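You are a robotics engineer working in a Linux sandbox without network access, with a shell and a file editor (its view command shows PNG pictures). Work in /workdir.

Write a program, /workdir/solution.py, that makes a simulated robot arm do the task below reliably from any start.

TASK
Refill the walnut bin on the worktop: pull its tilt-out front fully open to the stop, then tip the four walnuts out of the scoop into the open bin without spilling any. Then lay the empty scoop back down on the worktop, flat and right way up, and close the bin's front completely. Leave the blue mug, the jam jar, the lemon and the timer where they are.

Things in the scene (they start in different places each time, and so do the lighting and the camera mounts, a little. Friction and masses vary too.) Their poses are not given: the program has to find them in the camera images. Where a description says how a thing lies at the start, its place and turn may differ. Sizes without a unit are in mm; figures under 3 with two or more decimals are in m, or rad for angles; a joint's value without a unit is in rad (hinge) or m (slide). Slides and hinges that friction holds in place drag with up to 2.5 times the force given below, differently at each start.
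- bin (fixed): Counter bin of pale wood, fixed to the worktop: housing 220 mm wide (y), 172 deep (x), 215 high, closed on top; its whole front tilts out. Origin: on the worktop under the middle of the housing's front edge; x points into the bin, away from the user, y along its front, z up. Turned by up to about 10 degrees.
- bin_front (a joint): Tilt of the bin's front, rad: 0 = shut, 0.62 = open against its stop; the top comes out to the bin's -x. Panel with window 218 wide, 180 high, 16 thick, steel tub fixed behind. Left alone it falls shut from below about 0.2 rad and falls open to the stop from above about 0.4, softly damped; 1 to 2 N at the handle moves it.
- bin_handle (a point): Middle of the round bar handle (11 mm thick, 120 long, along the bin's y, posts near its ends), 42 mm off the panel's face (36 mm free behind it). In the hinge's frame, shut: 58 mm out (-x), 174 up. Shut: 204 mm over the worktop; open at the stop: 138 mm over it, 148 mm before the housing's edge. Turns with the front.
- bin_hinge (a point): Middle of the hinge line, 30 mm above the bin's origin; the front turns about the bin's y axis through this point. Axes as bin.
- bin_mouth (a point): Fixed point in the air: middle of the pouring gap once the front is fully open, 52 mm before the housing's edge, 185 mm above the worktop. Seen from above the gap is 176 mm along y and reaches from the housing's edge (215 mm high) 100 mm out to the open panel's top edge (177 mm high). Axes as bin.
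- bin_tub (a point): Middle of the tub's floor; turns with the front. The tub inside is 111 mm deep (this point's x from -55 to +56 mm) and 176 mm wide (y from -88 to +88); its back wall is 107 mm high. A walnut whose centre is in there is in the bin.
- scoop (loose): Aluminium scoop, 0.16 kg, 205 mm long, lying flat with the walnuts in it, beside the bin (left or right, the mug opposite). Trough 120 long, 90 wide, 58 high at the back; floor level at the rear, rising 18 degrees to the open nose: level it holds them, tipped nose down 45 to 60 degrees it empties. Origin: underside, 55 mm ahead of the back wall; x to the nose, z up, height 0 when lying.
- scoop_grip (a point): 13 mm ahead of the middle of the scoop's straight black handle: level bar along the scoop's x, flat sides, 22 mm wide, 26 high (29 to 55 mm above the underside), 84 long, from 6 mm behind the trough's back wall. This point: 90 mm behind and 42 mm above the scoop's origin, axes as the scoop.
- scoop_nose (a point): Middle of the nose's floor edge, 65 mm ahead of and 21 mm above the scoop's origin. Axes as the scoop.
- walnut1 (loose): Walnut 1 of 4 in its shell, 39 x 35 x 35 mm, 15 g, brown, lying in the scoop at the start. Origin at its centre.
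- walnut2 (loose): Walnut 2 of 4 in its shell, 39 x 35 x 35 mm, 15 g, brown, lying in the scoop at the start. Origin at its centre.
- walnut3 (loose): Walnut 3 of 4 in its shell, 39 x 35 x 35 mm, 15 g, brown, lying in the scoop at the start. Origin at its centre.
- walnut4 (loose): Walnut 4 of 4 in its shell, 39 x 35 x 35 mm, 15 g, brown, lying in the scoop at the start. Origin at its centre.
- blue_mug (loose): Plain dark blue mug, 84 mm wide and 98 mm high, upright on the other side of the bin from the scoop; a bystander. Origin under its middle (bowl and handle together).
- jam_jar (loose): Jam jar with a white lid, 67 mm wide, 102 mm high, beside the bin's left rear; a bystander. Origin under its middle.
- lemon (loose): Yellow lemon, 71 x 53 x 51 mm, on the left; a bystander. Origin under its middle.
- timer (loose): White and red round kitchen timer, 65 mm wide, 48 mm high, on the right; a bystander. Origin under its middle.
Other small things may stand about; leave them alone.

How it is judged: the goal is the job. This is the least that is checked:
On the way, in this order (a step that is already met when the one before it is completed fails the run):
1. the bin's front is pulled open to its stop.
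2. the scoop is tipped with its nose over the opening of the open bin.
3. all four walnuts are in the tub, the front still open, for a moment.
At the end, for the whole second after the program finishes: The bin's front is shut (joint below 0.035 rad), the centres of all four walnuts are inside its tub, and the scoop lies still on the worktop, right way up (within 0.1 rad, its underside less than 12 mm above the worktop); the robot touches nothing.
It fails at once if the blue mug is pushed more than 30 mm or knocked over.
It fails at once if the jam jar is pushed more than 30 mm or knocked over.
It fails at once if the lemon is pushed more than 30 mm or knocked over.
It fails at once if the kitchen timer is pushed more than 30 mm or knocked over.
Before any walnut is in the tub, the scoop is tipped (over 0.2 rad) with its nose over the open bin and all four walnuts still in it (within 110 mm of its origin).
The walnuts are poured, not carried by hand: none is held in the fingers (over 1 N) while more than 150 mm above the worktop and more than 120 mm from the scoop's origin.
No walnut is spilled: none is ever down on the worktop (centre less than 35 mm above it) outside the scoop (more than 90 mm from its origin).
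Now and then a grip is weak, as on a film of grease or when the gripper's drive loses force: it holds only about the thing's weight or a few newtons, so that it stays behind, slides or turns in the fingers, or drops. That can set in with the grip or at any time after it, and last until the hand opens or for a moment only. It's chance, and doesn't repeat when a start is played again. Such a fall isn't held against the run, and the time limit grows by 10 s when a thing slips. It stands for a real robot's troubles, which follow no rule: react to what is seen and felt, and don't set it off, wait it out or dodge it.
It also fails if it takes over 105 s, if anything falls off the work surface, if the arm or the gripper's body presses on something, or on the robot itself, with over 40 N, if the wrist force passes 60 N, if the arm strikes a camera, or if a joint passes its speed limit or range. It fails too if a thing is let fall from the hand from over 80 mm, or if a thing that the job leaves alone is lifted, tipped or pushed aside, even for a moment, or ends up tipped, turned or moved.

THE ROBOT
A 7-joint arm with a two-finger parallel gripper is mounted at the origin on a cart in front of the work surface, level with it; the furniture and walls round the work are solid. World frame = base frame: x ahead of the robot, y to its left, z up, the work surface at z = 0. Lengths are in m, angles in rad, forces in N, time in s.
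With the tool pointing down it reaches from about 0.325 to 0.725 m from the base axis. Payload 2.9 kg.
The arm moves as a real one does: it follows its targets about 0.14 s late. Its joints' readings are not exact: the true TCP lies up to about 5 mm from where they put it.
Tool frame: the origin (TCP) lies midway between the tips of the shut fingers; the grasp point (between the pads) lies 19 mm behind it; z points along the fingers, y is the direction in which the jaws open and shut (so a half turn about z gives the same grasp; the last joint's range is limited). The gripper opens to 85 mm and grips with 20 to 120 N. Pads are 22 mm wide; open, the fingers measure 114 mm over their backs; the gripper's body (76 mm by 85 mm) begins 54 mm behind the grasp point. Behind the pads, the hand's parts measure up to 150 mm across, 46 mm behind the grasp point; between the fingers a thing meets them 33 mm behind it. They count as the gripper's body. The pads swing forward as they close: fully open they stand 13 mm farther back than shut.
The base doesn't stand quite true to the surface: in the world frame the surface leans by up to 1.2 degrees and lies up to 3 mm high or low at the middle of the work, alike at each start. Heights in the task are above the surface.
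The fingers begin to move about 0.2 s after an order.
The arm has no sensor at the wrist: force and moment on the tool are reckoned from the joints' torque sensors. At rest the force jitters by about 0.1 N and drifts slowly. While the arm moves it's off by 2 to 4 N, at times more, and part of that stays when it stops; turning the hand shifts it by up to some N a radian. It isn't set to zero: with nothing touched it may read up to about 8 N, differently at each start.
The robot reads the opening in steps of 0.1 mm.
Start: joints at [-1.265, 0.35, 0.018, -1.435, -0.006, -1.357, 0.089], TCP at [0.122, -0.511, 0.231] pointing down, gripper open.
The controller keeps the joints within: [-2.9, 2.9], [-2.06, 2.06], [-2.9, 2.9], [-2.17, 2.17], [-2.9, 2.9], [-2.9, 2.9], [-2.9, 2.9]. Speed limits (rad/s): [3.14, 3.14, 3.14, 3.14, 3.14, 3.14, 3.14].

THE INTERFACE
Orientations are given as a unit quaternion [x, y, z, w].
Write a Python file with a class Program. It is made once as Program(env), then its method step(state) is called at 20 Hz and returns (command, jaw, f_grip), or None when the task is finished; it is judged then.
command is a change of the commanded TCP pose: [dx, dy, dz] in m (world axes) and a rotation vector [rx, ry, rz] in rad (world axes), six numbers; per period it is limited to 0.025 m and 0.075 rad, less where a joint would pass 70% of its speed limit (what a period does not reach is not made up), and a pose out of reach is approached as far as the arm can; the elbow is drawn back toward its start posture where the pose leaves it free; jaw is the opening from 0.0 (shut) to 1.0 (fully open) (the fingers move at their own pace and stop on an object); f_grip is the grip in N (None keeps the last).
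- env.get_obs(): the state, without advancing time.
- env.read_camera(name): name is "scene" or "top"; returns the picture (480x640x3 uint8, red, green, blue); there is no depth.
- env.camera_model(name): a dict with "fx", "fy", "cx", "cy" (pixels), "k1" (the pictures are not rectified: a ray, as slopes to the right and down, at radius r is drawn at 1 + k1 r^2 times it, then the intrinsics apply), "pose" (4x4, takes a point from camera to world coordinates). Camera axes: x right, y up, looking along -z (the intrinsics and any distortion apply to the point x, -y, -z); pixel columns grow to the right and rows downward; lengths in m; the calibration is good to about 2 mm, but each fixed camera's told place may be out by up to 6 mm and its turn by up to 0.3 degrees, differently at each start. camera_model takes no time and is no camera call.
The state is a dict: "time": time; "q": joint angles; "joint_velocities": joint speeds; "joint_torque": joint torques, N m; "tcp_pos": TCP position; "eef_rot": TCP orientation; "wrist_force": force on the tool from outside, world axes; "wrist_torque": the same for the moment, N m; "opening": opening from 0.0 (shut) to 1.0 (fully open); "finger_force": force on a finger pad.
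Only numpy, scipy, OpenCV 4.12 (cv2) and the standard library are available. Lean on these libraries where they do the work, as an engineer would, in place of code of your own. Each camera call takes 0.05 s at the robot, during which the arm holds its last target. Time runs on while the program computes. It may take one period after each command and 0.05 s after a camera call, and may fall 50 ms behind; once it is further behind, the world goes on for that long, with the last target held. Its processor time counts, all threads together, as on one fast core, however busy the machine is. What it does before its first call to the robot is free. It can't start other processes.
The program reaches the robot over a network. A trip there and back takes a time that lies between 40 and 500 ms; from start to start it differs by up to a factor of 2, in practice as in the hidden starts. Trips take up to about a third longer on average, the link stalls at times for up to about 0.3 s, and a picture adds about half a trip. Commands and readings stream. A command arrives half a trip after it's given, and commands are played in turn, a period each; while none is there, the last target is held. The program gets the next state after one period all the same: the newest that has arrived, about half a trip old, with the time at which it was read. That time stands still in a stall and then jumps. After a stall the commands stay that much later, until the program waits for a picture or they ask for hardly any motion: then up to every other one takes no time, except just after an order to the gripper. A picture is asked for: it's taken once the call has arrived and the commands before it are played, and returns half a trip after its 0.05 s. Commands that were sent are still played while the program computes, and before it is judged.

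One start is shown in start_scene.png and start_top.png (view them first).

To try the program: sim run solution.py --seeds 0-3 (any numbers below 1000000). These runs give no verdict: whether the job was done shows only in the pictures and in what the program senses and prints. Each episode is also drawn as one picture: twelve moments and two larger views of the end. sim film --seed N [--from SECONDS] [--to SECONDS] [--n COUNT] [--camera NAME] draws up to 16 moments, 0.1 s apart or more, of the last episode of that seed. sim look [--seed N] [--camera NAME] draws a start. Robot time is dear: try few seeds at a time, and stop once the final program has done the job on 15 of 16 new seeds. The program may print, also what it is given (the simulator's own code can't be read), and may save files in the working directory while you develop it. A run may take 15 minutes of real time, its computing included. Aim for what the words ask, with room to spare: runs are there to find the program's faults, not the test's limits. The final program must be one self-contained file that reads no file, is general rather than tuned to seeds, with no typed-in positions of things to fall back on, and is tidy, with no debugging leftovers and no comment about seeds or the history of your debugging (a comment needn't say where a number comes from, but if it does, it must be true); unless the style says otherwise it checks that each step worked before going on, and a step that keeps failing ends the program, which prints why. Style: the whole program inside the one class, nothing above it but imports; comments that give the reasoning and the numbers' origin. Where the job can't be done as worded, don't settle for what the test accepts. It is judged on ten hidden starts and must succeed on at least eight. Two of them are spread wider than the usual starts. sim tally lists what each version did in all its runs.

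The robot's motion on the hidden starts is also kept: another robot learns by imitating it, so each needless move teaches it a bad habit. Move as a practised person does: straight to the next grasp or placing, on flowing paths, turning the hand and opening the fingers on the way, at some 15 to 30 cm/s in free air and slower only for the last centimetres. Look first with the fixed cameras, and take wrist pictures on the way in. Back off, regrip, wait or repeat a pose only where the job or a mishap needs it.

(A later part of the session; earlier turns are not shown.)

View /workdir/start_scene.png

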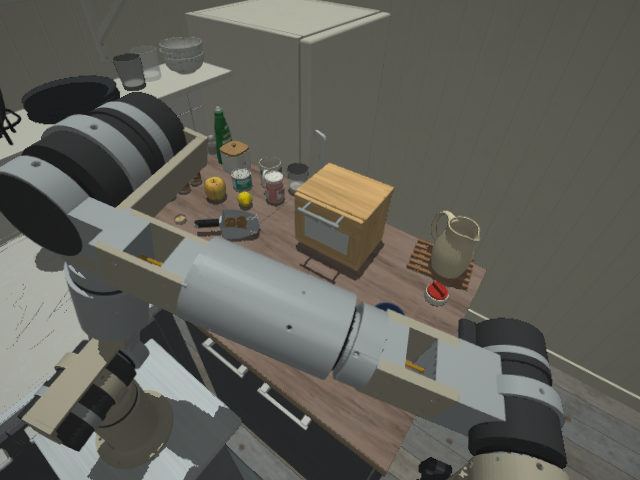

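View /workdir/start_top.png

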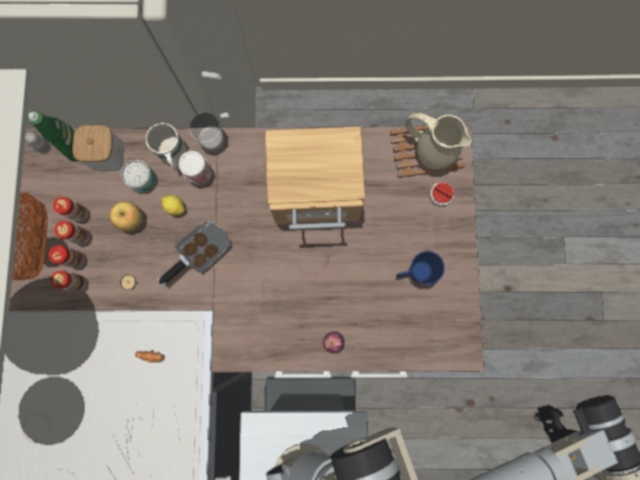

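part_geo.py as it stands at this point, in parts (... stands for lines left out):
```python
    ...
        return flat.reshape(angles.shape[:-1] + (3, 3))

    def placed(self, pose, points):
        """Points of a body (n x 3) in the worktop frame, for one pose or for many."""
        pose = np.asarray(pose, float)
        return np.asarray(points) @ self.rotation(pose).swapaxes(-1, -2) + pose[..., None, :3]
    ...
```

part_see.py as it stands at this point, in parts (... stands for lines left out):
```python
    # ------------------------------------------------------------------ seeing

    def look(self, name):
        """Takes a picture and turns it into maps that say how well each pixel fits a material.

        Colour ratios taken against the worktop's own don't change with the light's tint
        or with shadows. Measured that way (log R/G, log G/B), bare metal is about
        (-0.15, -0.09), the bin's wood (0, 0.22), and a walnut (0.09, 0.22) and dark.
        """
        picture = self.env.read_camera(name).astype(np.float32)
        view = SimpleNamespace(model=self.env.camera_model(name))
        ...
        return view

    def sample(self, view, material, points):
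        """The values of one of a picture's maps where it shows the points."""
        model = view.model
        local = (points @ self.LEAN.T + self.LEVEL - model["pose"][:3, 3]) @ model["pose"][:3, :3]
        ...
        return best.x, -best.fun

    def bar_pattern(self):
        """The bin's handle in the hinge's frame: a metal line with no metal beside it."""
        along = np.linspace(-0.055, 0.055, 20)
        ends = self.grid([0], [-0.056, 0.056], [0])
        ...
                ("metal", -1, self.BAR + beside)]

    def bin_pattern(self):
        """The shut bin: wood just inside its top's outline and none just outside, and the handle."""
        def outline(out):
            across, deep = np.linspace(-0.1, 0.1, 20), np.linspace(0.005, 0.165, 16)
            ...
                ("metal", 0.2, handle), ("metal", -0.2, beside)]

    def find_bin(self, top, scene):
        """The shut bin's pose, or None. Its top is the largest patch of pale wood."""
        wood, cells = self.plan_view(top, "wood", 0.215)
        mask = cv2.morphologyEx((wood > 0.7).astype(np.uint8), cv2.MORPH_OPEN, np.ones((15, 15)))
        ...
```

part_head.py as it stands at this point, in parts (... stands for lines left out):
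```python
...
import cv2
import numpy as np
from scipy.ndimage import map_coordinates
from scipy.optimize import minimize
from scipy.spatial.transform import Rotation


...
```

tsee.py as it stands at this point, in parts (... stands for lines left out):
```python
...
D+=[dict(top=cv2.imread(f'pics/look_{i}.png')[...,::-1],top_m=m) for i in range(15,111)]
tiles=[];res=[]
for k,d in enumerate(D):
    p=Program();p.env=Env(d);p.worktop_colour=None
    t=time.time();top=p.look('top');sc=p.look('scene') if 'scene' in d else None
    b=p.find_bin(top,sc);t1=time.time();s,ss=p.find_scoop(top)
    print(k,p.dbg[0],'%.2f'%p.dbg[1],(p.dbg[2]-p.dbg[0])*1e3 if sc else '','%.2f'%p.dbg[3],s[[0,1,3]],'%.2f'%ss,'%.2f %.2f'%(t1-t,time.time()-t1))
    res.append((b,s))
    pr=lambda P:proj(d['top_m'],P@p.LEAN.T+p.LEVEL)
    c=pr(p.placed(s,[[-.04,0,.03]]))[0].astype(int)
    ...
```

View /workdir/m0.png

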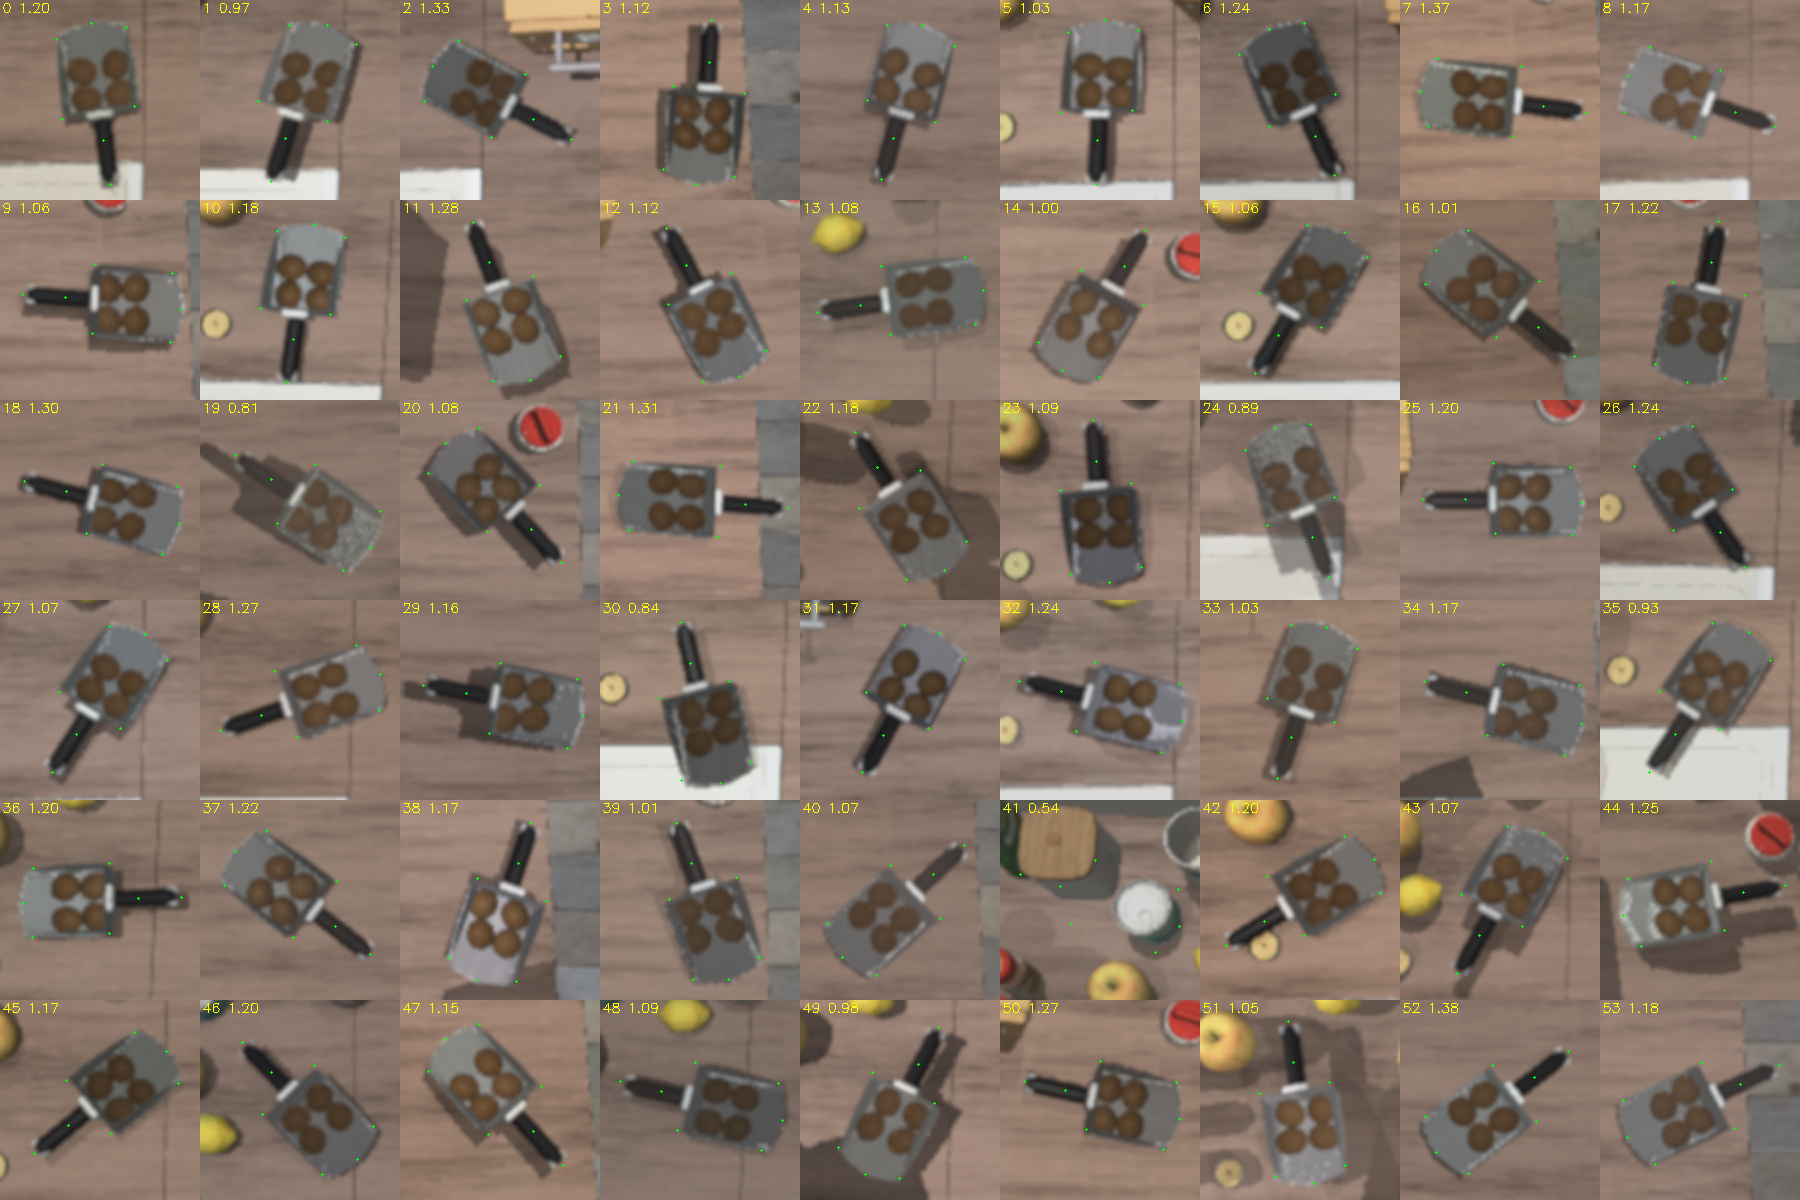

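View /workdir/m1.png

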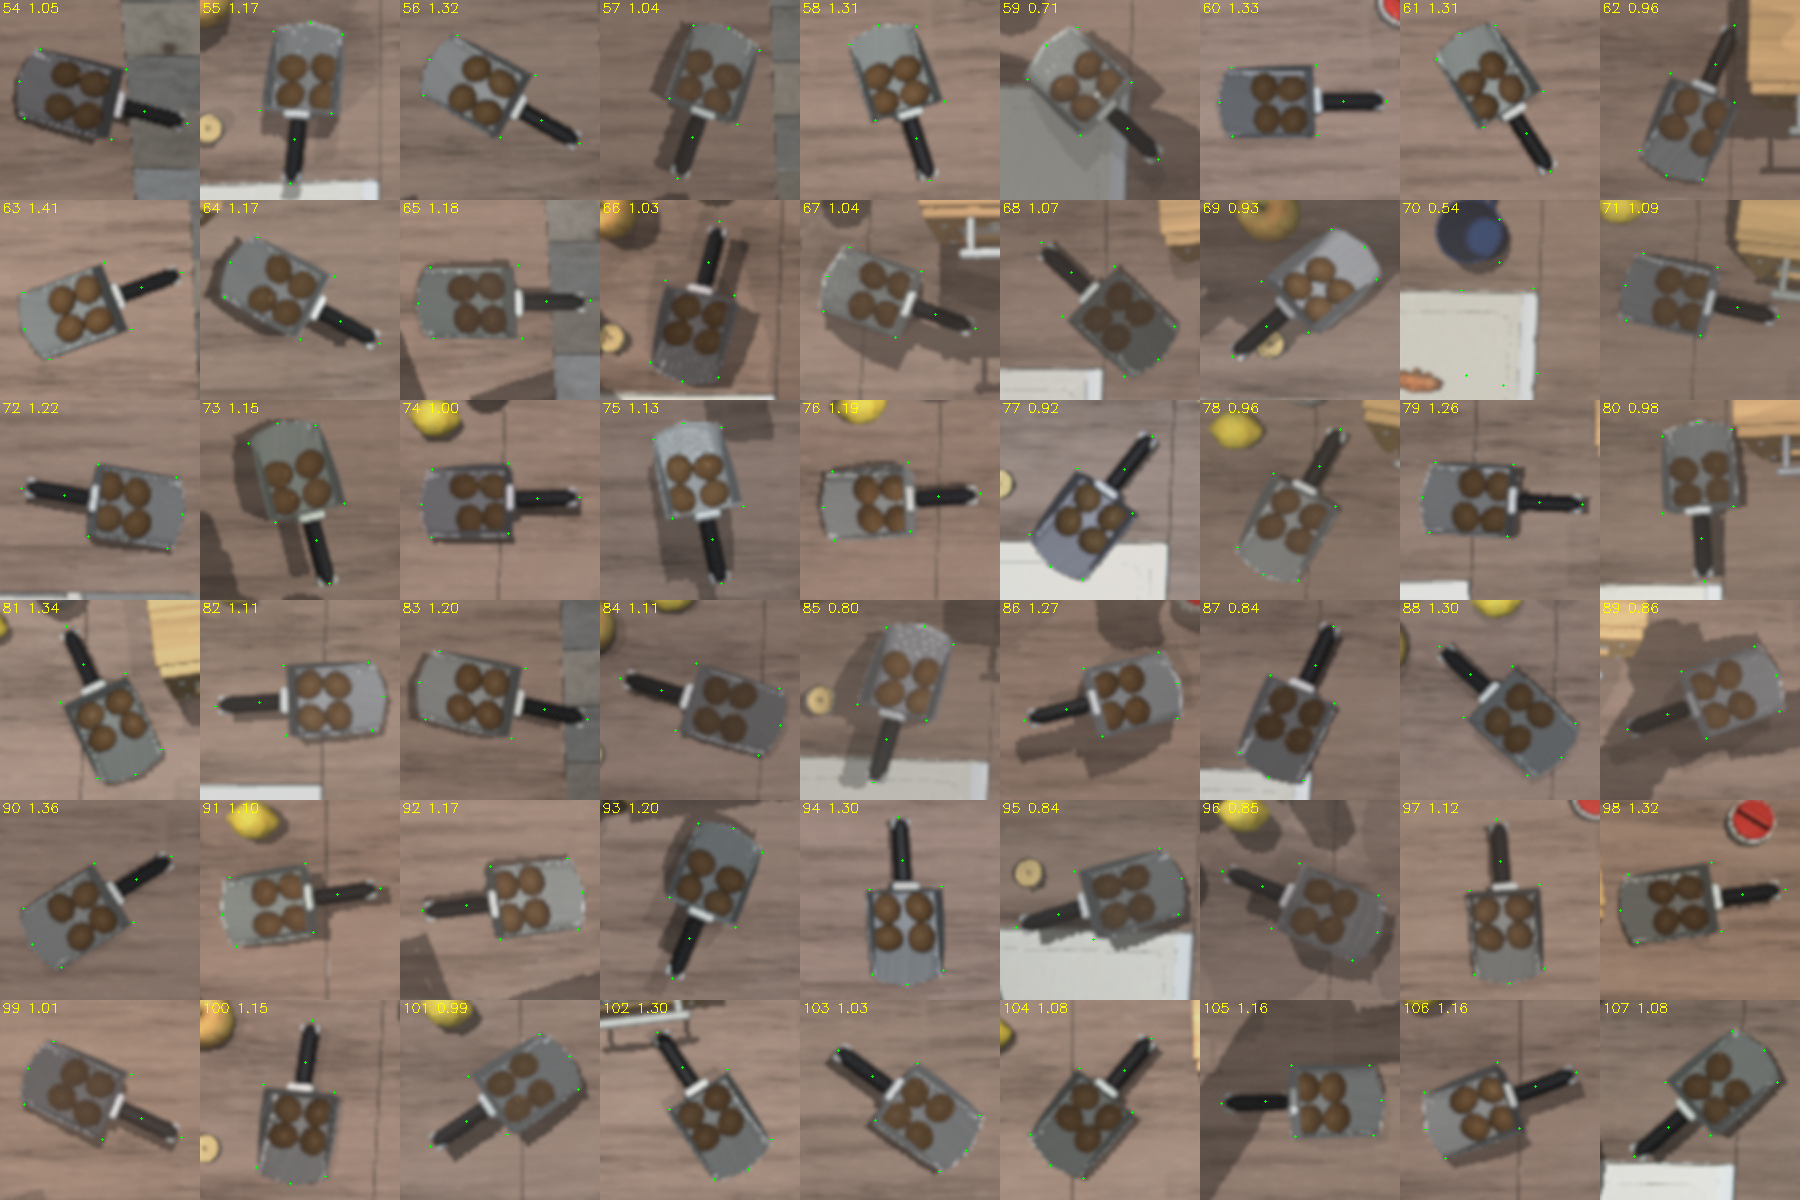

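```bash
cd /workdir; cat > part_geo.py <<'E'
    # ------------------------------------------------------------------ geometry

    @staticmethod
    def rotation(pose):
        """Yaw about z after pitch about y after roll about x, for one pose or for many."""
        angles = np.asarray(pose, float)[..., 3:]
        flat = Rotation.from_euler("ZYX", angles.reshape(-1, 3)).as_matrix()
        return flat.reshape(angles.shape[:-1] + (3, 3))

    def placed(self, pose, points):
        """Points of a body (n x 3) in the worktop frame, for one pose or for many."""
        pose = np.asarray(pose, float)
        return np.asarray(points) @ self.rotation(pose).swapaxes(-1, -2) + pose[..., None, :3]

    def seen_from(self, pose, points):
        """Points of the worktop frame in the frame of a body."""
        return (points - pose[:3]) @ self.rotation(pose)

    @staticmethod
    def lying(place):
        """The pose of a thing standing on the worktop at (x, y, yaw), for one place or for many."""
        return np.asarray(place, float) @ np.eye(6)[[0, 1, 3]]

    @staticmethod
    def grid(xs, ys, zs):
        return np.stack(np.meshgrid(xs, ys, zs, indexing="ij"), -1).reshape(-1, 3).astype(float)

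    @staticmethod
    def nearest(angle, to, period):
        """The angle, give or take whole periods, that lies nearest to another."""
        return angle + period * np.round((to - angle) / period)

    def front_pose(self, angle):
        """The pose of the hinge's frame with the front tilted out by the angle, or by each of many."""
        return self.bin + np.r_[self.HINGE, 0, 0, 0] - np.multiply.outer(angle, np.eye(6)[4])

    def raised(self, pose, height):
        """The pose moved straight up to a height; one that is higher already stays."""
        return np.r_[pose[:2], max(pose[2], height), pose[3:]]

    def backed(self, pose, distance):
        """The hand's pose drawn back along its fingers."""
        return np.r_[self.placed(pose, [[0, 0, distance]])[0], pose[3:]]

    def holding(self, scoop, grasp):
        """The hand's pose when it holds the scoop at a pose (or at each of many) with a grasp.

        The hand may be a number of half turns from the scoop, which reverses its pitch if odd.
        """
        scoop = np.asarray(scoop, float)
        hand = np.zeros(scoop.shape)
        hand[..., :3] = self.placed(scoop, [grasp.point])[..., 0, :]
        hand[..., 3] = scoop[..., 3] + np.pi * grasp.half_turns
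        hand[..., 4] = (scoop[..., 4] - grasp.lean) * (-1.0) ** grasp.half_turns
        return hand

    def hand_balls(self, gap):
        """The hand at a gap between the pads as balls (x, y, z, radius) about the grasp point."""
        side = [[0, gap / 2 + 0.005, -0.009, 0.010], [0, gap / 2 + 0.005, 0.008, 0.011],
                [0, gap / 2 + 0.020, 0.022, 0.013], [0, 0.050, 0.046, 0.014], [0, 0.055, 0.072, 0.014]]
        middle = [[0, 0, z, 0.042] for z in (0.085, 0.12, 0.16, 0.20, 0.24)] + [[0, 0, 0.294, 0.08]]
        return np.vstack([side, np.multiply(side, [1, -1, 1, 1]), middle])

    def scoop_balls(self, grasp):
        """The corners of the held scoop as balls in the hand's frame."""
        side = [[0.057, 0.04, 0.024], [0.03, 0.042, 0.014], [0, 0.042, 0.004], [-0.052, 0.042, 0.004]]
        points = np.vstack([side, np.multiply(side, [1, -1, 1]), [[0.062, 0, 0.024], [-0.14, 0, 0.033]]])
        local = self.seen_from(self.holding(np.zeros(6), grasp), points)
        return np.c_[local, np.full(len(local), 0.004)]

    def bin_clearance(self, poses, balls, angle):
        """The least distance at each pose between the balls and the bin with its front at an angle."""
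        def to_box(local, low, high):
            out = np.maximum(np.subtract(low, local), local - high)
            return np.linalg.norm(np.maximum(out, 0), axis=-1) + np.minimum(out.max(-1), 0)

        points = self.placed(poses, balls[:, :3])
        fixed, front = self.seen_from(self.bin, points), self.seen_from(self.front_pose(angle), points)
        distances = [to_box(fixed, [0, -0.11, 0], [0.172, 0.11, 0.215]),                # housing
                     to_box(fixed, [-0.16 * angle, -0.09, 0.13], [0, 0.09, 0.183]),     # the tub's rim
                     to_box(front, [-0.016, -0.109, 0], [0, 0.109, 0.180]),             # panel
                     to_box(front, [-0.064, -0.06, 0.168], [0, 0.06, 0.180])]           # handle
        return (np.min(distances, axis=0) - balls[:, 3]).min(-1)

    def arm_pose(self, joints):
        """The grasp point, the hand's rotation and the Jacobian for rows of joint angles."""
        count = len(joints)
        turn, point = np.tile(np.eye(3), (count, 1, 1)), np.tile(self.SHOULDER, (count, 1))
        axes, pivots = np.empty((count, 7, 3)), np.empty((count, 7, 3))
        for i, (axis, sign) in enumerate(self.AXES):
            axes[:, i], pivots[:, i] = sign * turn[:, :, axis], point
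            turn = turn @ Rotation.from_rotvec(np.outer(sign * joints[:, i], np.eye(3)[axis])).as_matrix()
            point = point + turn @ self.LINKS[i]
        jacobian = np.concatenate([np.cross(axes, point[:, None] - pivots), axes], 2).swapaxes(1, 2)
        # The last link's z runs along the fingers; the hand's frame here has z toward the wrist.
        return point, turn * [-1, 1, -1], jacobian

    def predict_joints(self, paths, seconds):
        """The joint angles along paths (paths x poses x 6) whose poses are so many seconds apart.

        It tracks them as the controller does, with the elbow drawn to its start posture.
        """
        goals, turns = paths[..., :3] @ self.LEAN.T + self.LEVEL, self.LEAN @ self.rotation(paths)
        joints, track = np.tile(self.state["q"], (len(paths), 1)), []
        for k in range(paths.shape[1]):
            point, turn, jacobian = self.arm_pose(joints)
            twist = Rotation.from_matrix(turns[:, k] @ turn.swapaxes(1, 2)).as_rotvec()
            pull = min(0.6 * seconds, 0.3) * (self.START_JOINTS - joints)
            error = np.c_[goals[:, k] - point, twist][..., None] - jacobian @ pull[..., None]
            step = jacobian.swapaxes(1, 2) @ np.linalg.solve(
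                jacobian @ jacobian.swapaxes(1, 2) + 2e-4 * np.eye(6), error)
            joints = joints + pull + np.clip(step[..., 0], -0.8, 0.8)
            track.append(joints)
        return np.stack(track, 1)

E
cat > part_see.py <<'E'
    # ------------------------------------------------------------------ seeing

    def look(self, name):
        """Takes a picture and turns it into maps that say how well each pixel fits a material.

        Colour ratios taken against the worktop's own hardly change with the light's tint
        or with shadows. Measured that way (log R/G, log G/B), bare metal is about
        (-0.15, -0.09), the bin's wood (0, 0.22), and a walnut (0.09, 0.22) and dark.
        """
        picture = self.env.read_camera(name).astype(np.float32)
        view = SimpleNamespace(name=name, model=self.env.camera_model(name))
        r, g, b = cv2.split(cv2.log(picture + 6))
        view.red, view.yellow, view.light = r - g, g - b, (r + g + b) / 3
        if self.worktop_colour is None:
            # The first picture is from above, and most of the space before the robot is bare.
            spots = self.grid(np.linspace(0.3, 0.8, 25), np.linspace(-0.4, 0.25, 30), [0])
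            self.worktop_colour = [float(np.median(self.sample(view, m, spots)))
                                   for m in ("red", "yellow", "light")]
        red, yellow, light = (m - c for m, c in
                              zip((view.red, view.yellow, view.light), self.worktop_colour))
        view.metal = np.clip(-red / 0.14, 0, 1) * np.clip((red + 0.36) / 0.1, 0, 1) * (yellow < 0.05)
        view.wood = np.clip(yellow / 0.2, 0, 1) * (yellow < 0.36)
        view.walnut = view.wood * np.clip(red / 0.04, 0, 1) * np.clip(-light / 0.2, 0, 1)
        view.scoop = np.maximum(view.metal, view.walnut)
        view.dark = np.clip(-light / 0.8, 0, 1)
        view.bare = ((np.abs(red) < 0.075) & (np.abs(yellow) < 0.075)).astype(np.float32)
        # Weighted with brightness, a blurred edge of the wood lies where the true one does.
        view.wood_edge = view.wood * np.exp(light)
        return view

    def sample(self, view, material, points):
        """The values of one of a picture's maps where it shows the points."""
        model = view.model
        points = (points - self.camera_error[view.name]) @ self.LEAN.T + self.LEVEL
        local = ((points - model["pose"][:3, 3]) @ model["pose"][:3, :3]).astype(np.float32)
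        right, down = -local[..., 0] / local[..., 2], local[..., 1] / local[..., 2]
        stretch = 1 + float(model["k1"]) * (right ** 2 + down ** 2)
        column = (model["fx"] * right * stretch + model["cx"]).astype(np.float32)
        row = (model["fy"] * down * stretch + model["cy"]).astype(np.float32)
        shape = (-1, column.shape[-1])
        return cv2.remap(getattr(view, material), column.reshape(shape), row.reshape(shape),
                         cv2.INTER_LINEAR, borderMode=cv2.BORDER_REPLICATE).reshape(column.shape)

    def plan_view(self, view, material, height):
        """A map of the work area seen straight down at a height, and its cells' places."""
        xs, ys = (np.arange(low, high, self.CELL) for low, high in self.AREA)
        cells = self.grid(xs, ys, [height]).reshape(len(xs), len(ys), 3)
        return self.sample(view, material, cells), cells

    def read_plan(self, plan, points):
        """A plan view's values under the points."""
        cells = (points[..., :2] - np.array(self.AREA)[:, 0]) / self.CELL
        return map_coordinates(plan, np.moveaxis(cells, -1, 0), order=1, mode="nearest")

    def match(self, view, pattern, pose):
        """How well a pattern, a list of (material, weight, points), fits the picture at each pose."""
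        turn, origin = self.rotation(pose).swapaxes(-1, -2), pose[..., None, :3]
        return sum(weight * self.sample(view, material, points @ turn + origin).mean(-1)
                   for material, weight, points in pattern)

    def refine(self, view, pattern, place, reach):
        """The (x, y, yaw) about a first guess at which a pattern fits best, and its score.

        A grid that reaches so far to each side is searched and then halved, four times over.
        """
        steps = np.linspace(-1, 1, 5)
        for scale in (1, 0.5, 0.25, 0.125):
            places = place + self.grid(steps, steps, steps) * reach * scale
            scores = self.match(view, pattern, self.lying(places))
            place = places[scores.argmax()]
        return place, scores.max()

    def bar_pattern(self):
        """The bin's handle in the hinge's frame: a metal line with no metal beside it."""
        along = np.linspace(-0.055, 0.055, 20)
        beside = np.vstack([self.grid([-0.010], along, [-0.003]), self.grid([0.010], along, [0.003])])
        return [("metal", 1, self.BAR + self.grid([-0.002, 0.002], along, [0])),
                ("metal", -1, self.BAR + beside)]

    def bin_pattern(self):
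        """The shut bin: wood just inside its top's outline and none just outside, and the handle."""
        def outline(out):
            across, deep = np.linspace(-0.1, 0.1, 20), np.linspace(0.005, 0.165, 16)
            return np.vstack([self.grid([0.172 + out], across, [0.215]),
                              self.grid([-0.016 - out], across, [0.210]),
                              self.grid(deep, [-0.11 - out, 0.11 + out], [0.215])])
        handle = [(material, 0.3 * weight, points + self.HINGE)
                  for material, weight, points in self.bar_pattern()]
        return [("wood_edge", 1, outline(-0.002)), ("wood_edge", -1, outline(0.002))] + handle

    def scoop_pattern(self):
        """The lying scoop: its trough's outline at half height, and the dark handle."""
        def outline(out):
            return np.vstack([self.grid(np.linspace(-0.05, 0.05, 8), [-0.045 - out, 0.045 + out], [0.028]),
                              self.grid([0.065 + out], np.linspace(-0.03, 0.03, 5), [0.021]),
                              self.grid([-0.055 - out], [-0.038, -0.027, 0.027, 0.038], [0.035])])
        along = np.linspace(-0.138, -0.070, 7)
        handle = self.grid(along, [-0.007, 0, 0.007], [0.045])
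        beside = self.grid(along, [-0.017, 0.017], [0.045])
        return [("scoop", 1, np.vstack([outline(-0.004), outline(-0.010)])),
                ("scoop", -1, np.vstack([outline(0.004), outline(0.012)])),
                ("dark", 0.4, handle), ("dark", -0.4, beside),
                ("metal", 0.2, handle), ("metal", -0.2, beside)]

    def find_bin(self, top, scene):
        """The shut bin's pose, or None. Its top is the largest patch of pale wood."""
        wood, cells = self.plan_view(top, "wood", 0.215)
        mask = cv2.morphologyEx((wood > 0.7).astype(np.uint8), cv2.MORPH_OPEN, np.ones((15, 15)))
        count, labels, stats, _ = cv2.connectedComponentsWithStats(mask)
        if count < 2:
            return None
        middle = cells[labels == 1 + np.argmax(stats[1:, cv2.CC_STAT_AREA])].mean(0)
        pattern = self.bin_pattern()
        ahead, aside, yaw = self.grid(np.arange(-0.09, -0.054, 0.004), np.arange(-0.008, 0.009, 0.004),
                                      np.arange(-0.32, 0.33, 0.04)).T
        places = np.c_[middle[0] + ahead * np.cos(yaw), middle[1] + ahead * np.sin(yaw) + aside, yaw]
        guess = places[self.match(top, pattern, self.lying(places)).argmax()]
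        place, score = self.refine(top, pattern, guess, [0.004, 0.004, 0.03])
        if score < 0.35:
            return None
        # The cameras' mounting errors are independent, so the mean of the two is the better
        # guess. Each camera's distance from it corrects whatever else that camera sees.
        places = place + self.grid(np.arange(-0.018, 0.019, 0.003), np.arange(-0.018, 0.019, 0.003), [0])
        guess = places[self.match(scene, pattern, self.lying(places)).argmax()]
        other, score = self.refine(scene, pattern, guess, [0.003, 0.003, 0.015])
        if score > 0.3:
            half = (other - place) / 2 * [1, 1, 0]
            self.camera_error = {"top": half, "scene": -half}
            place = (place + other) / 2
        return self.lying(place)

    def find_scoop(self, top):
        """The pose of the scoop lying on the worktop, or None."""
        # Places to try: walnuts with metal round them, and trough-sized patches of either.
        patch, cells = self.plan_view(top, "scoop", 0.03)
        walnut, metal = (cv2.blur(self.plan_view(top, m, 0.03)[0], (size, size))
                         for m, size in (("walnut", 13), ("metal", 21)))
        centres = []
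        for response, count in ((walnut * metal, 3), (cv2.blur(patch, (17, 17)) - cv2.blur(patch, (37, 37)), 4)):
            peaks = (response == cv2.dilate(response, np.ones((15, 15)))) & (response > 0.03)
            centres += list(cells[peaks][np.argsort(-response[peaks])[:count]] * [1, 1, 0])
        pattern = self.scoop_pattern()
        shifts = self.grid([-0.015, 0, 0.015], [-0.015, 0, 0.015], np.arange(-np.pi, np.pi, 0.17))
        guesses = []
        for centre in centres:
            scores = self.match(top, pattern, self.lying(centre + shifts))
            guesses.append((scores.max(), centre + shifts[scores.argmax()]))
        fits = [self.refine(top, pattern, guess, [0.012, 0.012, 0.14])
                for _, guess in sorted(guesses, key=lambda g: -g[0])[:2]]
        place, score = max(fits, key=lambda fit: fit[1], default=(None, 0))
        self.dbg = score
        return self.lying(place) if score > 0.5 else None

    def map_worktop(self, top):
        """Notes how far each spot is from anything that isn't bare worktop, and from loose things."""
        bare, cells = self.plan_view(top, "bare", 0.03)
        in_scoop, in_bin = self.seen_from(self.scoop, cells), self.seen_from(self.bin, cells)
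        own = ((np.abs(in_scoop[..., 0] - 0.005) < 0.075) & (np.abs(in_scoop[..., 1]) < 0.06)
               | (np.abs(in_scoop[..., 0] + 0.1) < 0.058) & (np.abs(in_scoop[..., 1]) < 0.022))
        covered = cv2.morphologyEx(((bare < 0.5) & ~own).astype(np.uint8), cv2.MORPH_OPEN, np.ones((3, 3)))
        self.to_covered = cv2.distanceTransform(1 - covered, cv2.DIST_L2, 5) * self.CELL
        # Grey patches far larger than any loose thing are the hob and the floor.
        grey = (self.plan_view(top, "metal", 0.03)[0] > 0.3) & ~own
        flat = cv2.dilate(cv2.morphologyEx(grey.astype(np.uint8), cv2.MORPH_OPEN, np.ones((21, 21))), np.ones((7, 7)))
        near_bin = (in_bin[..., 0] > -0.04) & (np.abs(in_bin[..., 1]) < 0.125) | (
            (in_bin[..., 0] > -0.09) & (np.abs(in_bin[..., 1]) < 0.11))
        things = cv2.morphologyEx(covered * (1 - flat) * ~near_bin, cv2.MORPH_OPEN, np.ones((8, 8)))
        self.to_things = cv2.distanceTransform(1 - things, cv2.DIST_L2, 5) * self.CELL

    def front_angle(self, view):
        """The front's angle from where the picture shows its handle, or None if that is hidden."""
        angles = np.arange(-0.06, self.STOP + 0.08, 0.004)
        scores = self.match(view, self.bar_pattern(), self.front_pose(angles))
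        self.dbg = scores.max()
        return angles[scores.argmax()] if scores.max() > 0.4 else None

    def walnuts_in(self, view, scoop):
        """About how many walnuts lie in the scoop: each covers some 10.7 cm2 of its 12 x 8.4 cm."""
        inside = self.grid(np.linspace(-0.055, 0.065, 40), np.linspace(-0.042, 0.042, 28), [0.025])
        return self.sample(view, "walnut", self.placed(scoop, inside)).mean() * 12 * 8.4 / 10.7

E
python3 - <<'E'
s=open('/workdir/part_head.py').read()
s=s.replace("from scipy.optimize import minimize\n","")
s+='''    # Plan views cover the arm's reach before the robot (x and y ranges) in square cells.
    AREA = ((0.2, 0.98), (-0.62, 0.66))
    CELL = 0.005

'''
open('/workdir/part_head.py','w').write(s)
s=open('/workdir/tsee.py').read()
s=s.replace("p.worktop_colour=None","p.worktop_colour=None;p.camera_error=dict(top=np.zeros(3),scene=np.zeros(3))")
s=s.replace("if 'scene' in d else None","if 'scene' in d else top")
s=s.replace("s,ss=p.find_scoop(top)","s=p.find_scoop(top);ss=p.dbg;t2=time.time();p.bin=b;p.scoop=s;p.map_worktop(top)")
i=s.index("    print(k");j=s.index("    res.append")
s=s[:i]+"    a=p.front_angle(top);sa=p.dbg;a2=p.front_angle(sc)\n    print(k,b[[0,1,3]],s[[0,1,3]],'%.2f nuts %.1f ang %.3f %.2f'%(ss,p.walnuts_in(top,s),a,sa),a2 and '%.3f %.2f'%(a2,p.dbg),'t %.2f %.2f'%(t1-t,t2-t1))\n    if k in (0,14,41,42,70,71,85,102): maps.append(np.hstack([np.clip(p.to_covered*4000,0,255),np.clip(p.to_things*4000,0,255),p.plan_view(top,'light',.03)[0]*100-330])[::-1,::-1])\n"+s[j:]
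s=s.replace("res=[]","res=[];maps=[]").replace("res.append((b,s))","res.append((b,s,p.to_covered,p.to_things))")
s+="cv2.imwrite('o.png',np.hstack([np.vstack(maps[:4]),np.vstack(maps[4:])]))\n"
open('/workdir/tsee.py','w').write(s)
E
OMP_NUM_THREADS=1 python3 tsee.py
```

View /workdir/o.png

```text
0 [ 0.571 -0.028  0.142] [0.517 0.295 0.145] 1.18 nuts 2.6 ang 0.000 0.82 -0.012 0.49 t 0.10 0.07
1 [ 0.628 -0.012 -0.163] [ 0.532  0.273 -0.278] 0.98 nuts 2.6 ang 0.000 0.87 -0.024 0.48 t 0.11 0.08
2 [0.574 0.06  0.024] [0.507 0.239 1.082] 1.32 nuts 2.5 ang 0.004 0.73 -0.020 0.53 t 0.09 0.08
3 [ 0.657 -0.038 -0.07 ] [ 0.409 -0.387  3.031] 1.12 nuts 2.7 ang -0.008 0.89 -0.024 0.53 t 0.07 0.07
4 [ 0.536  0.032 -0.041] [ 0.493 -0.258 -0.278] 1.14 nuts 2.2 ang 0.004 0.70 None t 0.08 0.08
5 [ 0.605  0.1   -0.14 ] [ 0.544  0.319 -0.029] 1.03 nuts 2.6 ang -0.004 0.87 -0.004 0.47 t 0.07 0.07
6 [ 0.581  0.053 -0.086] [0.537 0.316 0.446] 1.24 nuts 2.4 ang 0.008 0.83 -0.024 0.50 t 0.07 0.07
7 [0.579 0.079 0.089] [ 0.524 -0.282  1.405] 1.35 nuts 2.6 ang 0.004 0.88 -0.016 0.52 t 0.07 0.07
8 [ 0.587 -0.091 -0.114] [0.523 0.338 1.208] 1.15 nuts 1.8 ang 0.004 0.89 -0.012 0.54 t 0.07 0.07
9 [0.608 0.035 0.086] [ 0.523 -0.372 -1.638] 1.07 nuts 2.6 ang 0.000 0.84 -0.012 0.57 t 0.09 0.07
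10 [ 0.593 -0.028 -0.11 ] [ 0.55   0.34  -0.064] 1.19 nuts 2.5 ang 0.000 0.87 None t 0.07 0.07
11 [ 0.508  0.081 -0.153] [ 0.399 -0.267 -2.793] 1.27 nuts 2.8 ang 0.004 0.78 0.000 0.52 t 0.08 0.08
12 [ 0.626 -0.017  0.11 ] [ 0.51  -0.265 -2.697] 1.12 nuts 2.8 ang 0.004 0.90 -0.016 0.62 t 0.07 0.07
13 [ 0.626 -0.077 -0.077] [ 0.596  0.238 -1.433] 1.09 nuts 1.9 ang 0.008 0.87 -0.016 0.52 t 0.06 0.07
14 [ 0.645  0.116 -0.146] [ 0.574 -0.265  2.586] 1.00 nuts 2.2 ang 0.004 0.87 0.004 0.87 t 0.06 0.07
15 [ 0.618  0.024 -0.054] [ 0.554  0.338 -0.495] 1.06 nuts 2.7 ang -0.004 0.78 -0.004 0.78 t 0.06 0.07
16 [ 0.585 -0.095 -0.034] [ 0.425 -0.357  0.86 ] 1.01 nuts 2.1 ang 0.008 0.84 0.008 0.84 t 0.06 0.07
17 [ 0.563 -0.048 -0.135] [ 0.458 -0.373  2.943] 1.21 nuts 2.6 ang -0.012 0.88 -0.012 0.88 t 0.06 0.07
18 [ 0.537  0.077 -0.129] [ 0.456 -0.328 -1.825] 1.30 nuts 2.5 ang -0.008 0.85 -0.008 0.85 t 0.07 0.07
19 [ 0.604 -0.028  0.014] [ 0.433 -0.334 -2.165] 0.81 nuts 1.4 ang 0.004 0.88 0.004 0.88 t 0.06 0.07
20 [ 0.536  0.055 -0.166] [ 0.567 -0.304  0.703] 1.06 nuts 2.7 ang -0.008 0.85 -0.008 0.85 t 0.06 0.07
21 [0.622 0.046 0.025] [ 0.475 -0.335  1.475] 1.31 nuts 2.6 ang -0.008 0.84 -0.008 0.84 t 0.06 0.07
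22 [ 0.658 -0.014 -0.163] [ 0.557  0.289 -2.57 ] 1.17 nuts 2.6 ang -0.008 0.87 -0.008 0.87 t 0.06 0.07
23 [ 0.584 -0.027 -0.002] [ 0.537  0.329 -3.05 ] 1.10 nuts 2.6 ang 0.016 0.73 0.016 0.73 t 0.06 0.07
24 [ 0.544 -0.139 -0.07 ] [0.504 0.316 0.385] 0.89 nuts 1.2 ang -0.004 0.77 -0.004 0.77 t 0.06 0.07
25 [ 0.586 -0.018  0.063] [ 0.566 -0.3   -1.577] 1.18 nuts 2.3 ang -0.004 0.89 -0.004 0.89 t 0.06 0.07
26 [ 0.612  0.066 -0.089] [0.547 0.367 0.616] 1.24 nuts 2.5 ang -0.012 0.81 -0.012 0.81 t 0.06 0.07
27 [ 0.583 -0.056 -0.141] [ 0.558  0.285 -0.539] 1.07 nuts 2.7 ang 0.008 0.81 0.008 0.81 t 0.06 0.06
28 [ 0.603 -0.096 -0.083] [ 0.527  0.252 -1.21 ] 1.25 nuts 2.7 ang 0.000 0.84 0.000 0.84 t 0.07 0.08
29 [ 0.635 -0.005  0.006] [ 0.414 -0.3   -1.773] 1.16 nuts 2.6 ang -0.008 0.89 -0.008 0.89 t 0.07 0.09
30 [ 0.66   0.022 -0.026] [ 0.43   0.336 -2.91 ] 0.86 nuts 2.7 ang -0.008 0.83 -0.008 0.83 t 0.08 0.08
31 [ 0.624 -0.013 -0.063] [ 0.522 -0.198 -0.539] 1.19 nuts 2.5 ang 0.000 0.85 0.000 0.85 t 0.07 0.08
32 [ 0.6   -0.08  -0.073] [ 0.48   0.268 -1.829] 1.21 nuts 2.7 ang -0.004 0.86 -0.004 0.86 t 0.06 0.07
33 [ 0.672 -0.042  0.069] [ 0.538 -0.224 -0.357] 1.05 nuts 1.4 ang 0.012 0.89 0.012 0.89 t 0.06 0.07
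34 [0.637 0.084 0.124] [ 0.357 -0.361 -1.825] 1.17 nuts 1.5 ang 0.000 0.88 0.000 0.88 t 0.06 0.07
35 [ 0.595 -0.026 -0.03 ] [ 0.46   0.306 -0.574] 0.91 nuts 1.9 ang -0.004 0.83 -0.004 0.83 t 0.06 0.08
36 [ 0.617 -0.062  0.037] [0.561 0.334 1.592] 1.20 nuts 2.5 ang -0.004 0.86 -0.004 0.86 t 0.06 0.07
37 [0.526 0.048 0.032] [ 0.458 -0.27   0.882] 1.24 nuts 2.4 ang 0.008 0.86 0.008 0.86 t 0.06 0.08
38 [ 0.597  0.048 -0.055] [ 0.373 -0.391  2.8  ] 1.16 nuts 2.7 ang 0.000 0.89 0.000 0.89 t 0.07 0.08
39 [ 0.656 -0.025 -0.17 ] [ 0.467 -0.404 -2.828] 1.01 nuts 1.9 ang 0.004 0.90 0.004 0.90 t 0.06 0.07
40 [0.608 0.001 0.089] [ 0.442 -0.32   2.307] 1.07 nuts 1.7 ang -0.004 0.87 -0.004 0.87 t 0.06 0.07
41 [ 0.541 -0.014  0.025] [ 0.336  0.288 -0.047] 0.52 nuts 0.0 ang -0.004 0.83 -0.004 0.83 t 0.06 0.07
42 [0.665 0.05  0.123] [ 0.559  0.369 -0.997] 1.20 nuts 2.6 ang 0.004 0.91 0.004 0.91 t 0.06 0.07
43 [ 0.651 -0.123  0.151] [ 0.587  0.284 -0.492] 1.08 nuts 2.6 ang 0.004 0.83 0.004 0.83 t 0.07 0.07
44 [0.61  0.098 0.103] [ 0.59  -0.214  1.727] 1.25 nuts 2.7 ang -0.004 0.85 -0.004 0.85 t 0.06 0.07
45 [ 0.672 -0.031  0.044] [ 0.597  0.268 -0.87 ] 1.18 nuts 2.5 ang 0.008 0.92 0.008 0.92 t 0.08 0.08
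46 [ 0.57  -0.094 -0.116] [ 0.576  0.259 -2.37 ] 1.17 nuts 2.8 ang 0.008 0.87 0.008 0.87 t 0.06 0.08
47 [ 0.553 -0.026  0.074] [ 0.402 -0.315  0.703] 1.14 nuts 2.6 ang -0.008 0.80 -0.008 0.80 t 0.07 0.08
48 [ 0.574 -0.057  0.001] [ 0.59   0.234 -1.799] 1.09 nuts 1.6 ang -0.004 0.88 -0.004 0.88 t 0.06 0.08
49 [0.588 0.006 0.127] [0.528 0.307 2.665] 0.98 nuts 2.5 ang -0.004 0.84 -0.004 0.84 t 0.07 0.08
50 [ 0.687 -0.022 -0.122] [ 0.585 -0.285 -1.79 ] 1.26 nuts 2.6 ang 0.008 0.93 0.008 0.93 t 0.06 0.07
51 [ 0.572  0.1   -0.161] [ 0.528  0.361 -2.998] 1.05 nuts 2.8 ang 0.000 0.86 0.000 0.86 t 0.07 0.06
52 [0.663 0.027 0.117] [ 0.453 -0.225  2.202] 1.37 nuts 2.7 ang -0.004 0.84 -0.004 0.84 t 0.06 0.07
53 [0.543 0.091 0.008] [ 0.418 -0.344  2.011] 1.17 nuts 1.7 ang -0.008 0.82 -0.008 0.82 t 0.06 0.07
54 [ 0.623 -0.026 -0.08 ] [ 0.403 -0.362  1.305] 1.05 nuts 2.8 ang 0.000 0.78 0.000 0.78 t 0.06 0.07
55 [ 0.586 -0.012  0.087] [ 0.538  0.335 -0.064] 1.17 nuts 2.6 ang -0.004 0.83 -0.004 0.83 t 0.06 0.08
56 [ 0.588 -0.092 -0.059] [ 0.434 -0.306  1.035] 1.32 nuts 2.7 ang -0.004 0.88 -0.004 0.88 t 0.07 0.08
57 [ 0.547  0.061 -0.11 ] [ 0.515 -0.344 -0.387] 1.04 nuts 1.9 ang 0.004 0.86 0.004 0.86 t 0.06 0.07
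58 [ 0.544  0.004 -0.034] [ 0.535 -0.266  0.258] 1.29 nuts 2.7 ang -0.004 0.88 -0.004 0.88 t 0.06 0.07
59 [ 0.611 -0.023  0.136] [0.426 0.286 0.812] 0.71 nuts 1.9 ang 0.012 0.87 0.012 0.87 t 0.06 0.07
60 [0.559 0.091 0.076] [ 0.534 -0.227  1.557] 1.34 nuts 2.8 ang 0.008 0.86 0.008 0.86 t 0.06 0.07
61 [ 0.554  0.07  -0.075] [ 0.553 -0.29   0.516] 1.29 nuts 2.6 ang 0.000 0.87 0.000 0.87 t 0.06 0.07
62 [ 0.533  0.056 -0.01 ] [0.496 0.271 2.712] 0.94 nuts 2.0 ang -0.008 0.82 -0.008 0.82 t 0.06 0.07
63 [ 0.605  0.076 -0.071] [ 0.435 -0.314  1.915] 1.40 nuts 2.8 ang -0.004 0.85 -0.004 0.85 t 0.06 0.08
64 [ 0.54  -0.064 -0.084] [ 0.439 -0.257  1.038] 1.16 nuts 2.7 ang 0.000 0.88 0.000 0.88 t 0.06 0.08
65 [ 0.656 -0.013  0.04 ] [ 0.382 -0.35   1.575] 1.18 nuts 1.5 ang -0.008 0.90 -0.008 0.90 t 0.06 0.07
66 [ 0.52  -0.151 -0.083] [0.488 0.317 2.9  ] 1.02 nuts 2.4 ang -0.004 0.77 -0.004 0.77 t 0.07 0.07
67 [0.618 0.034 0.006] [0.54  0.229 1.217] 1.04 nuts 1.8 ang -0.008 0.86 -0.008 0.86 t 0.06 0.07
68 [0.556 0.033 0.074] [ 0.458  0.214 -2.327] 1.10 nuts 1.0 ang -0.004 0.88 -0.004 0.88 t 0.06 0.08
69 [ 0.597 -0.063  0.114] [ 0.578  0.413 -0.832] 0.94 nuts 2.5 ang 0.000 0.77 0.000 0.77 t 0.06 0.07
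70 [ 0.532 -0.027  0.019] [ 0.587 -0.343  1.261] 0.80 nuts 1.1 ang -0.004 0.88 -0.004 0.88 t 0.06 0.07
71 [ 0.606  0.056 -0.138] [0.582 0.279 1.348] 1.09 nuts 1.9 ang 0.000 0.88 0.000 0.88 t 0.06 0.07
72 [0.639 0.089 0.134] [ 0.346 -0.299 -1.747] 1.22 nuts 2.6 ang -0.004 0.85 -0.004 0.85 t 0.06 0.07
73 [ 0.646 -0.002  0.05 ] [ 0.436 -0.312  0.223] 1.15 nuts 2.8 ang 0.008 0.92 0.008 0.92 t 0.06 0.07
74 [ 0.567 -0.026  0.046] [0.579 0.281 1.583] 1.00 nuts 2.4 ang -0.012 0.74 -0.012 0.74 t 0.06 0.08
75 [0.659 0.082 0.057] [ 0.501 -0.302  0.167] 1.12 nuts 2.7 ang 0.012 0.87 0.012 0.87 t 0.06 0.07
76 [ 0.604 -0.09  -0.058] [0.599 0.318 1.627] 1.19 nuts 2.5 ang -0.004 0.89 -0.004 0.89 t 0.07 0.07
77 [0.577 0.067 0.09 ] [0.419 0.347 2.46 ] 0.92 nuts 2.7 ang 0.004 0.91 0.004 0.91 t 0.06 0.07
78 [ 0.625  0.049 -0.183] [0.522 0.279 2.63 ] 0.95 nuts 1.9 ang 0.004 0.85 0.004 0.85 t 0.06 0.07
79 [ 0.535 -0.034  0.022] [0.485 0.256 1.513] 1.28 nuts 2.6 ang 0.004 0.90 0.004 0.90 t 0.06 0.07
80 [0.599 0.071 0.046] [0.567 0.255 0.088] 0.98 nuts 1.7 ang -0.008 0.85 -0.008 0.85 t 0.07 0.07
81 [0.615 0.013 0.135] [ 0.551  0.198 -2.71 ] 1.31 nuts 2.8 ang -0.004 0.83 -0.004 0.83 t 0.06 0.07
82 [ 0.534 -0.148 -0.074] [ 0.534  0.208 -1.512] 1.10 nuts 2.1 ang 0.008 0.89 0.008 0.89 t 0.06 0.07
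83 [0.638 0.036 0.091] [ 0.438 -0.329  1.331] 1.20 nuts 2.8 ang 0.004 0.91 0.004 0.91 t 0.07 0.08
84 [ 0.608 -0.048 -0.013] [ 0.541  0.268 -1.852] 1.10 nuts 1.9 ang 0.000 0.88 0.000 0.88 t 0.06 0.07
85 [ 0.625 -0.035 -0.074] [ 0.543  0.335 -0.252] 0.81 nuts 2.1 ang 0.004 0.90 0.004 0.90 t 0.05 0.08
86 [ 0.561  0.088 -0.021] [ 0.555 -0.287 -1.333] 1.27 nuts 2.4 ang 0.000 0.73 0.000 0.73 t 0.07 0.08
87 [ 0.64  -0.067  0.032] [0.452 0.27  2.691] 0.85 nuts 2.6 ang 0.000 0.80 0.000 0.80 t 0.07 0.08
88 [ 0.601  0.026 -0.162] [ 0.545  0.275 -2.318] 1.29 nuts 2.8 ang 0.000 0.88 0.000 0.88 t 0.06 0.08
89 [ 0.58  -0.005 -0.065] [ 0.514 -0.245 -1.219] 0.88 nuts 2.2 ang 0.012 0.91 0.012 0.91 t 0.07 0.07
90 [ 0.543  0.091 -0.086] [ 0.517 -0.201  2.128] 1.34 nuts 2.8 ang 0.004 0.84 0.004 0.84 t 0.06 0.07
91 [ 0.641 -0.008 -0.029] [0.541 0.295 1.697] 1.11 nuts 2.3 ang -0.008 0.89 -0.008 0.89 t 0.06 0.07
92 [ 0.644  0.037 -0.021] [ 0.366 -0.344 -1.477] 1.17 nuts 2.2 ang -0.016 0.90 -0.016 0.90 t 0.06 0.07
93 [ 0.553 -0.068 -0.171] [ 0.445 -0.29  -0.43 ] 1.20 nuts 2.6 ang 0.000 0.80 0.000 0.80 t 0.06 0.08
94 [ 0.628  0.095 -0.061] [ 0.372 -0.275 -3.098] 1.29 nuts 2.8 ang 0.012 0.81 0.012 0.81 t 0.06 0.07
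95 [ 0.557 -0.018 -0.036] [ 0.475  0.321 -1.272] 0.83 nuts 1.5 ang -0.008 0.83 -0.008 0.83 t 0.06 0.07
96 [ 0.558 -0.005  0.135] [ 0.555  0.252 -1.952] 0.85 nuts 2.4 ang 0.004 0.84 0.004 0.84 t 0.06 0.07
97 [ 0.564  0.083 -0.047] [ 0.49  -0.223 -3.072] 1.09 nuts 2.1 ang -0.008 0.88 -0.008 0.88 t 0.06 0.07
98 [ 0.545 -0.033  0.125] [ 0.587 -0.246  1.671] 1.31 nuts 2.5 ang -0.008 0.87 -0.008 0.87 t 0.06 0.07
99 [ 0.594  0.076 -0.168] [ 0.443 -0.169  1.126] 1.00 nuts 1.4 ang -0.004 0.79 -0.004 0.79 t 0.06 0.07
100 [ 0.656  0.054 -0.005] [0.502 0.342 3.005] 1.14 nuts 2.7 ang -0.016 0.89 -0.016 0.89 t 0.07 0.07
101 [ 0.543 -0.039 -0.042] [ 0.579  0.201 -0.958] 0.98 nuts 2.1 ang 0.000 0.79 0.000 0.79 t 0.06 0.07
102 [ 0.626 -0.096  0.105] [ 0.458 -0.221 -2.562] 1.30 nuts 2.6 ang -0.012 0.87 -0.012 0.87 t 0.07 0.07
103 [ 0.633  0.066 -0.117] [ 0.481 -0.356 -2.204] 1.04 nuts 2.8 ang 0.012 0.83 0.012 0.83 t 0.06 0.07
104 [ 0.606 -0.064  0.022] [0.549 0.204 2.442] 1.08 nuts 2.7 ang -0.004 0.83 -0.004 0.83 t 0.06 0.07
105 [ 0.645  0.014 -0.043] [ 0.49  -0.317 -1.55 ] 1.16 nuts 2.6 ang 0.000 0.94 0.000 0.94 t 0.06 0.08
106 [ 0.594 -0.079  0.088] [0.509 0.28  1.915] 1.13 nuts 2.6 ang -0.004 0.82 -0.004 0.82 t 0.07 0.08
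107 [ 0.64  -0.064 -0.075] [ 0.523  0.236 -0.853] 1.10 nuts 2.6 ang 0.008 0.90 0.008 0.90 t 0.07 0.08
108 [ 0.521  0.075 -0.078] [ 0.528 -0.23   1.871] 1.32 nuts 2.7 ang 0.012 0.85 0.012 0.85 t 0.08 0.08
109 [ 0.608  0.041 -0.036] [ 0.5   -0.374  0.276] 1.09 nuts 2.7 ang -0.004 0.84 -0.004 0.84 t 0.06 0.08
[ WARN:0@18.989] global loadsave.cpp:1063 imwrite_ Unsupported depth image for selected encoder is fallbacked to CV_8U.
```

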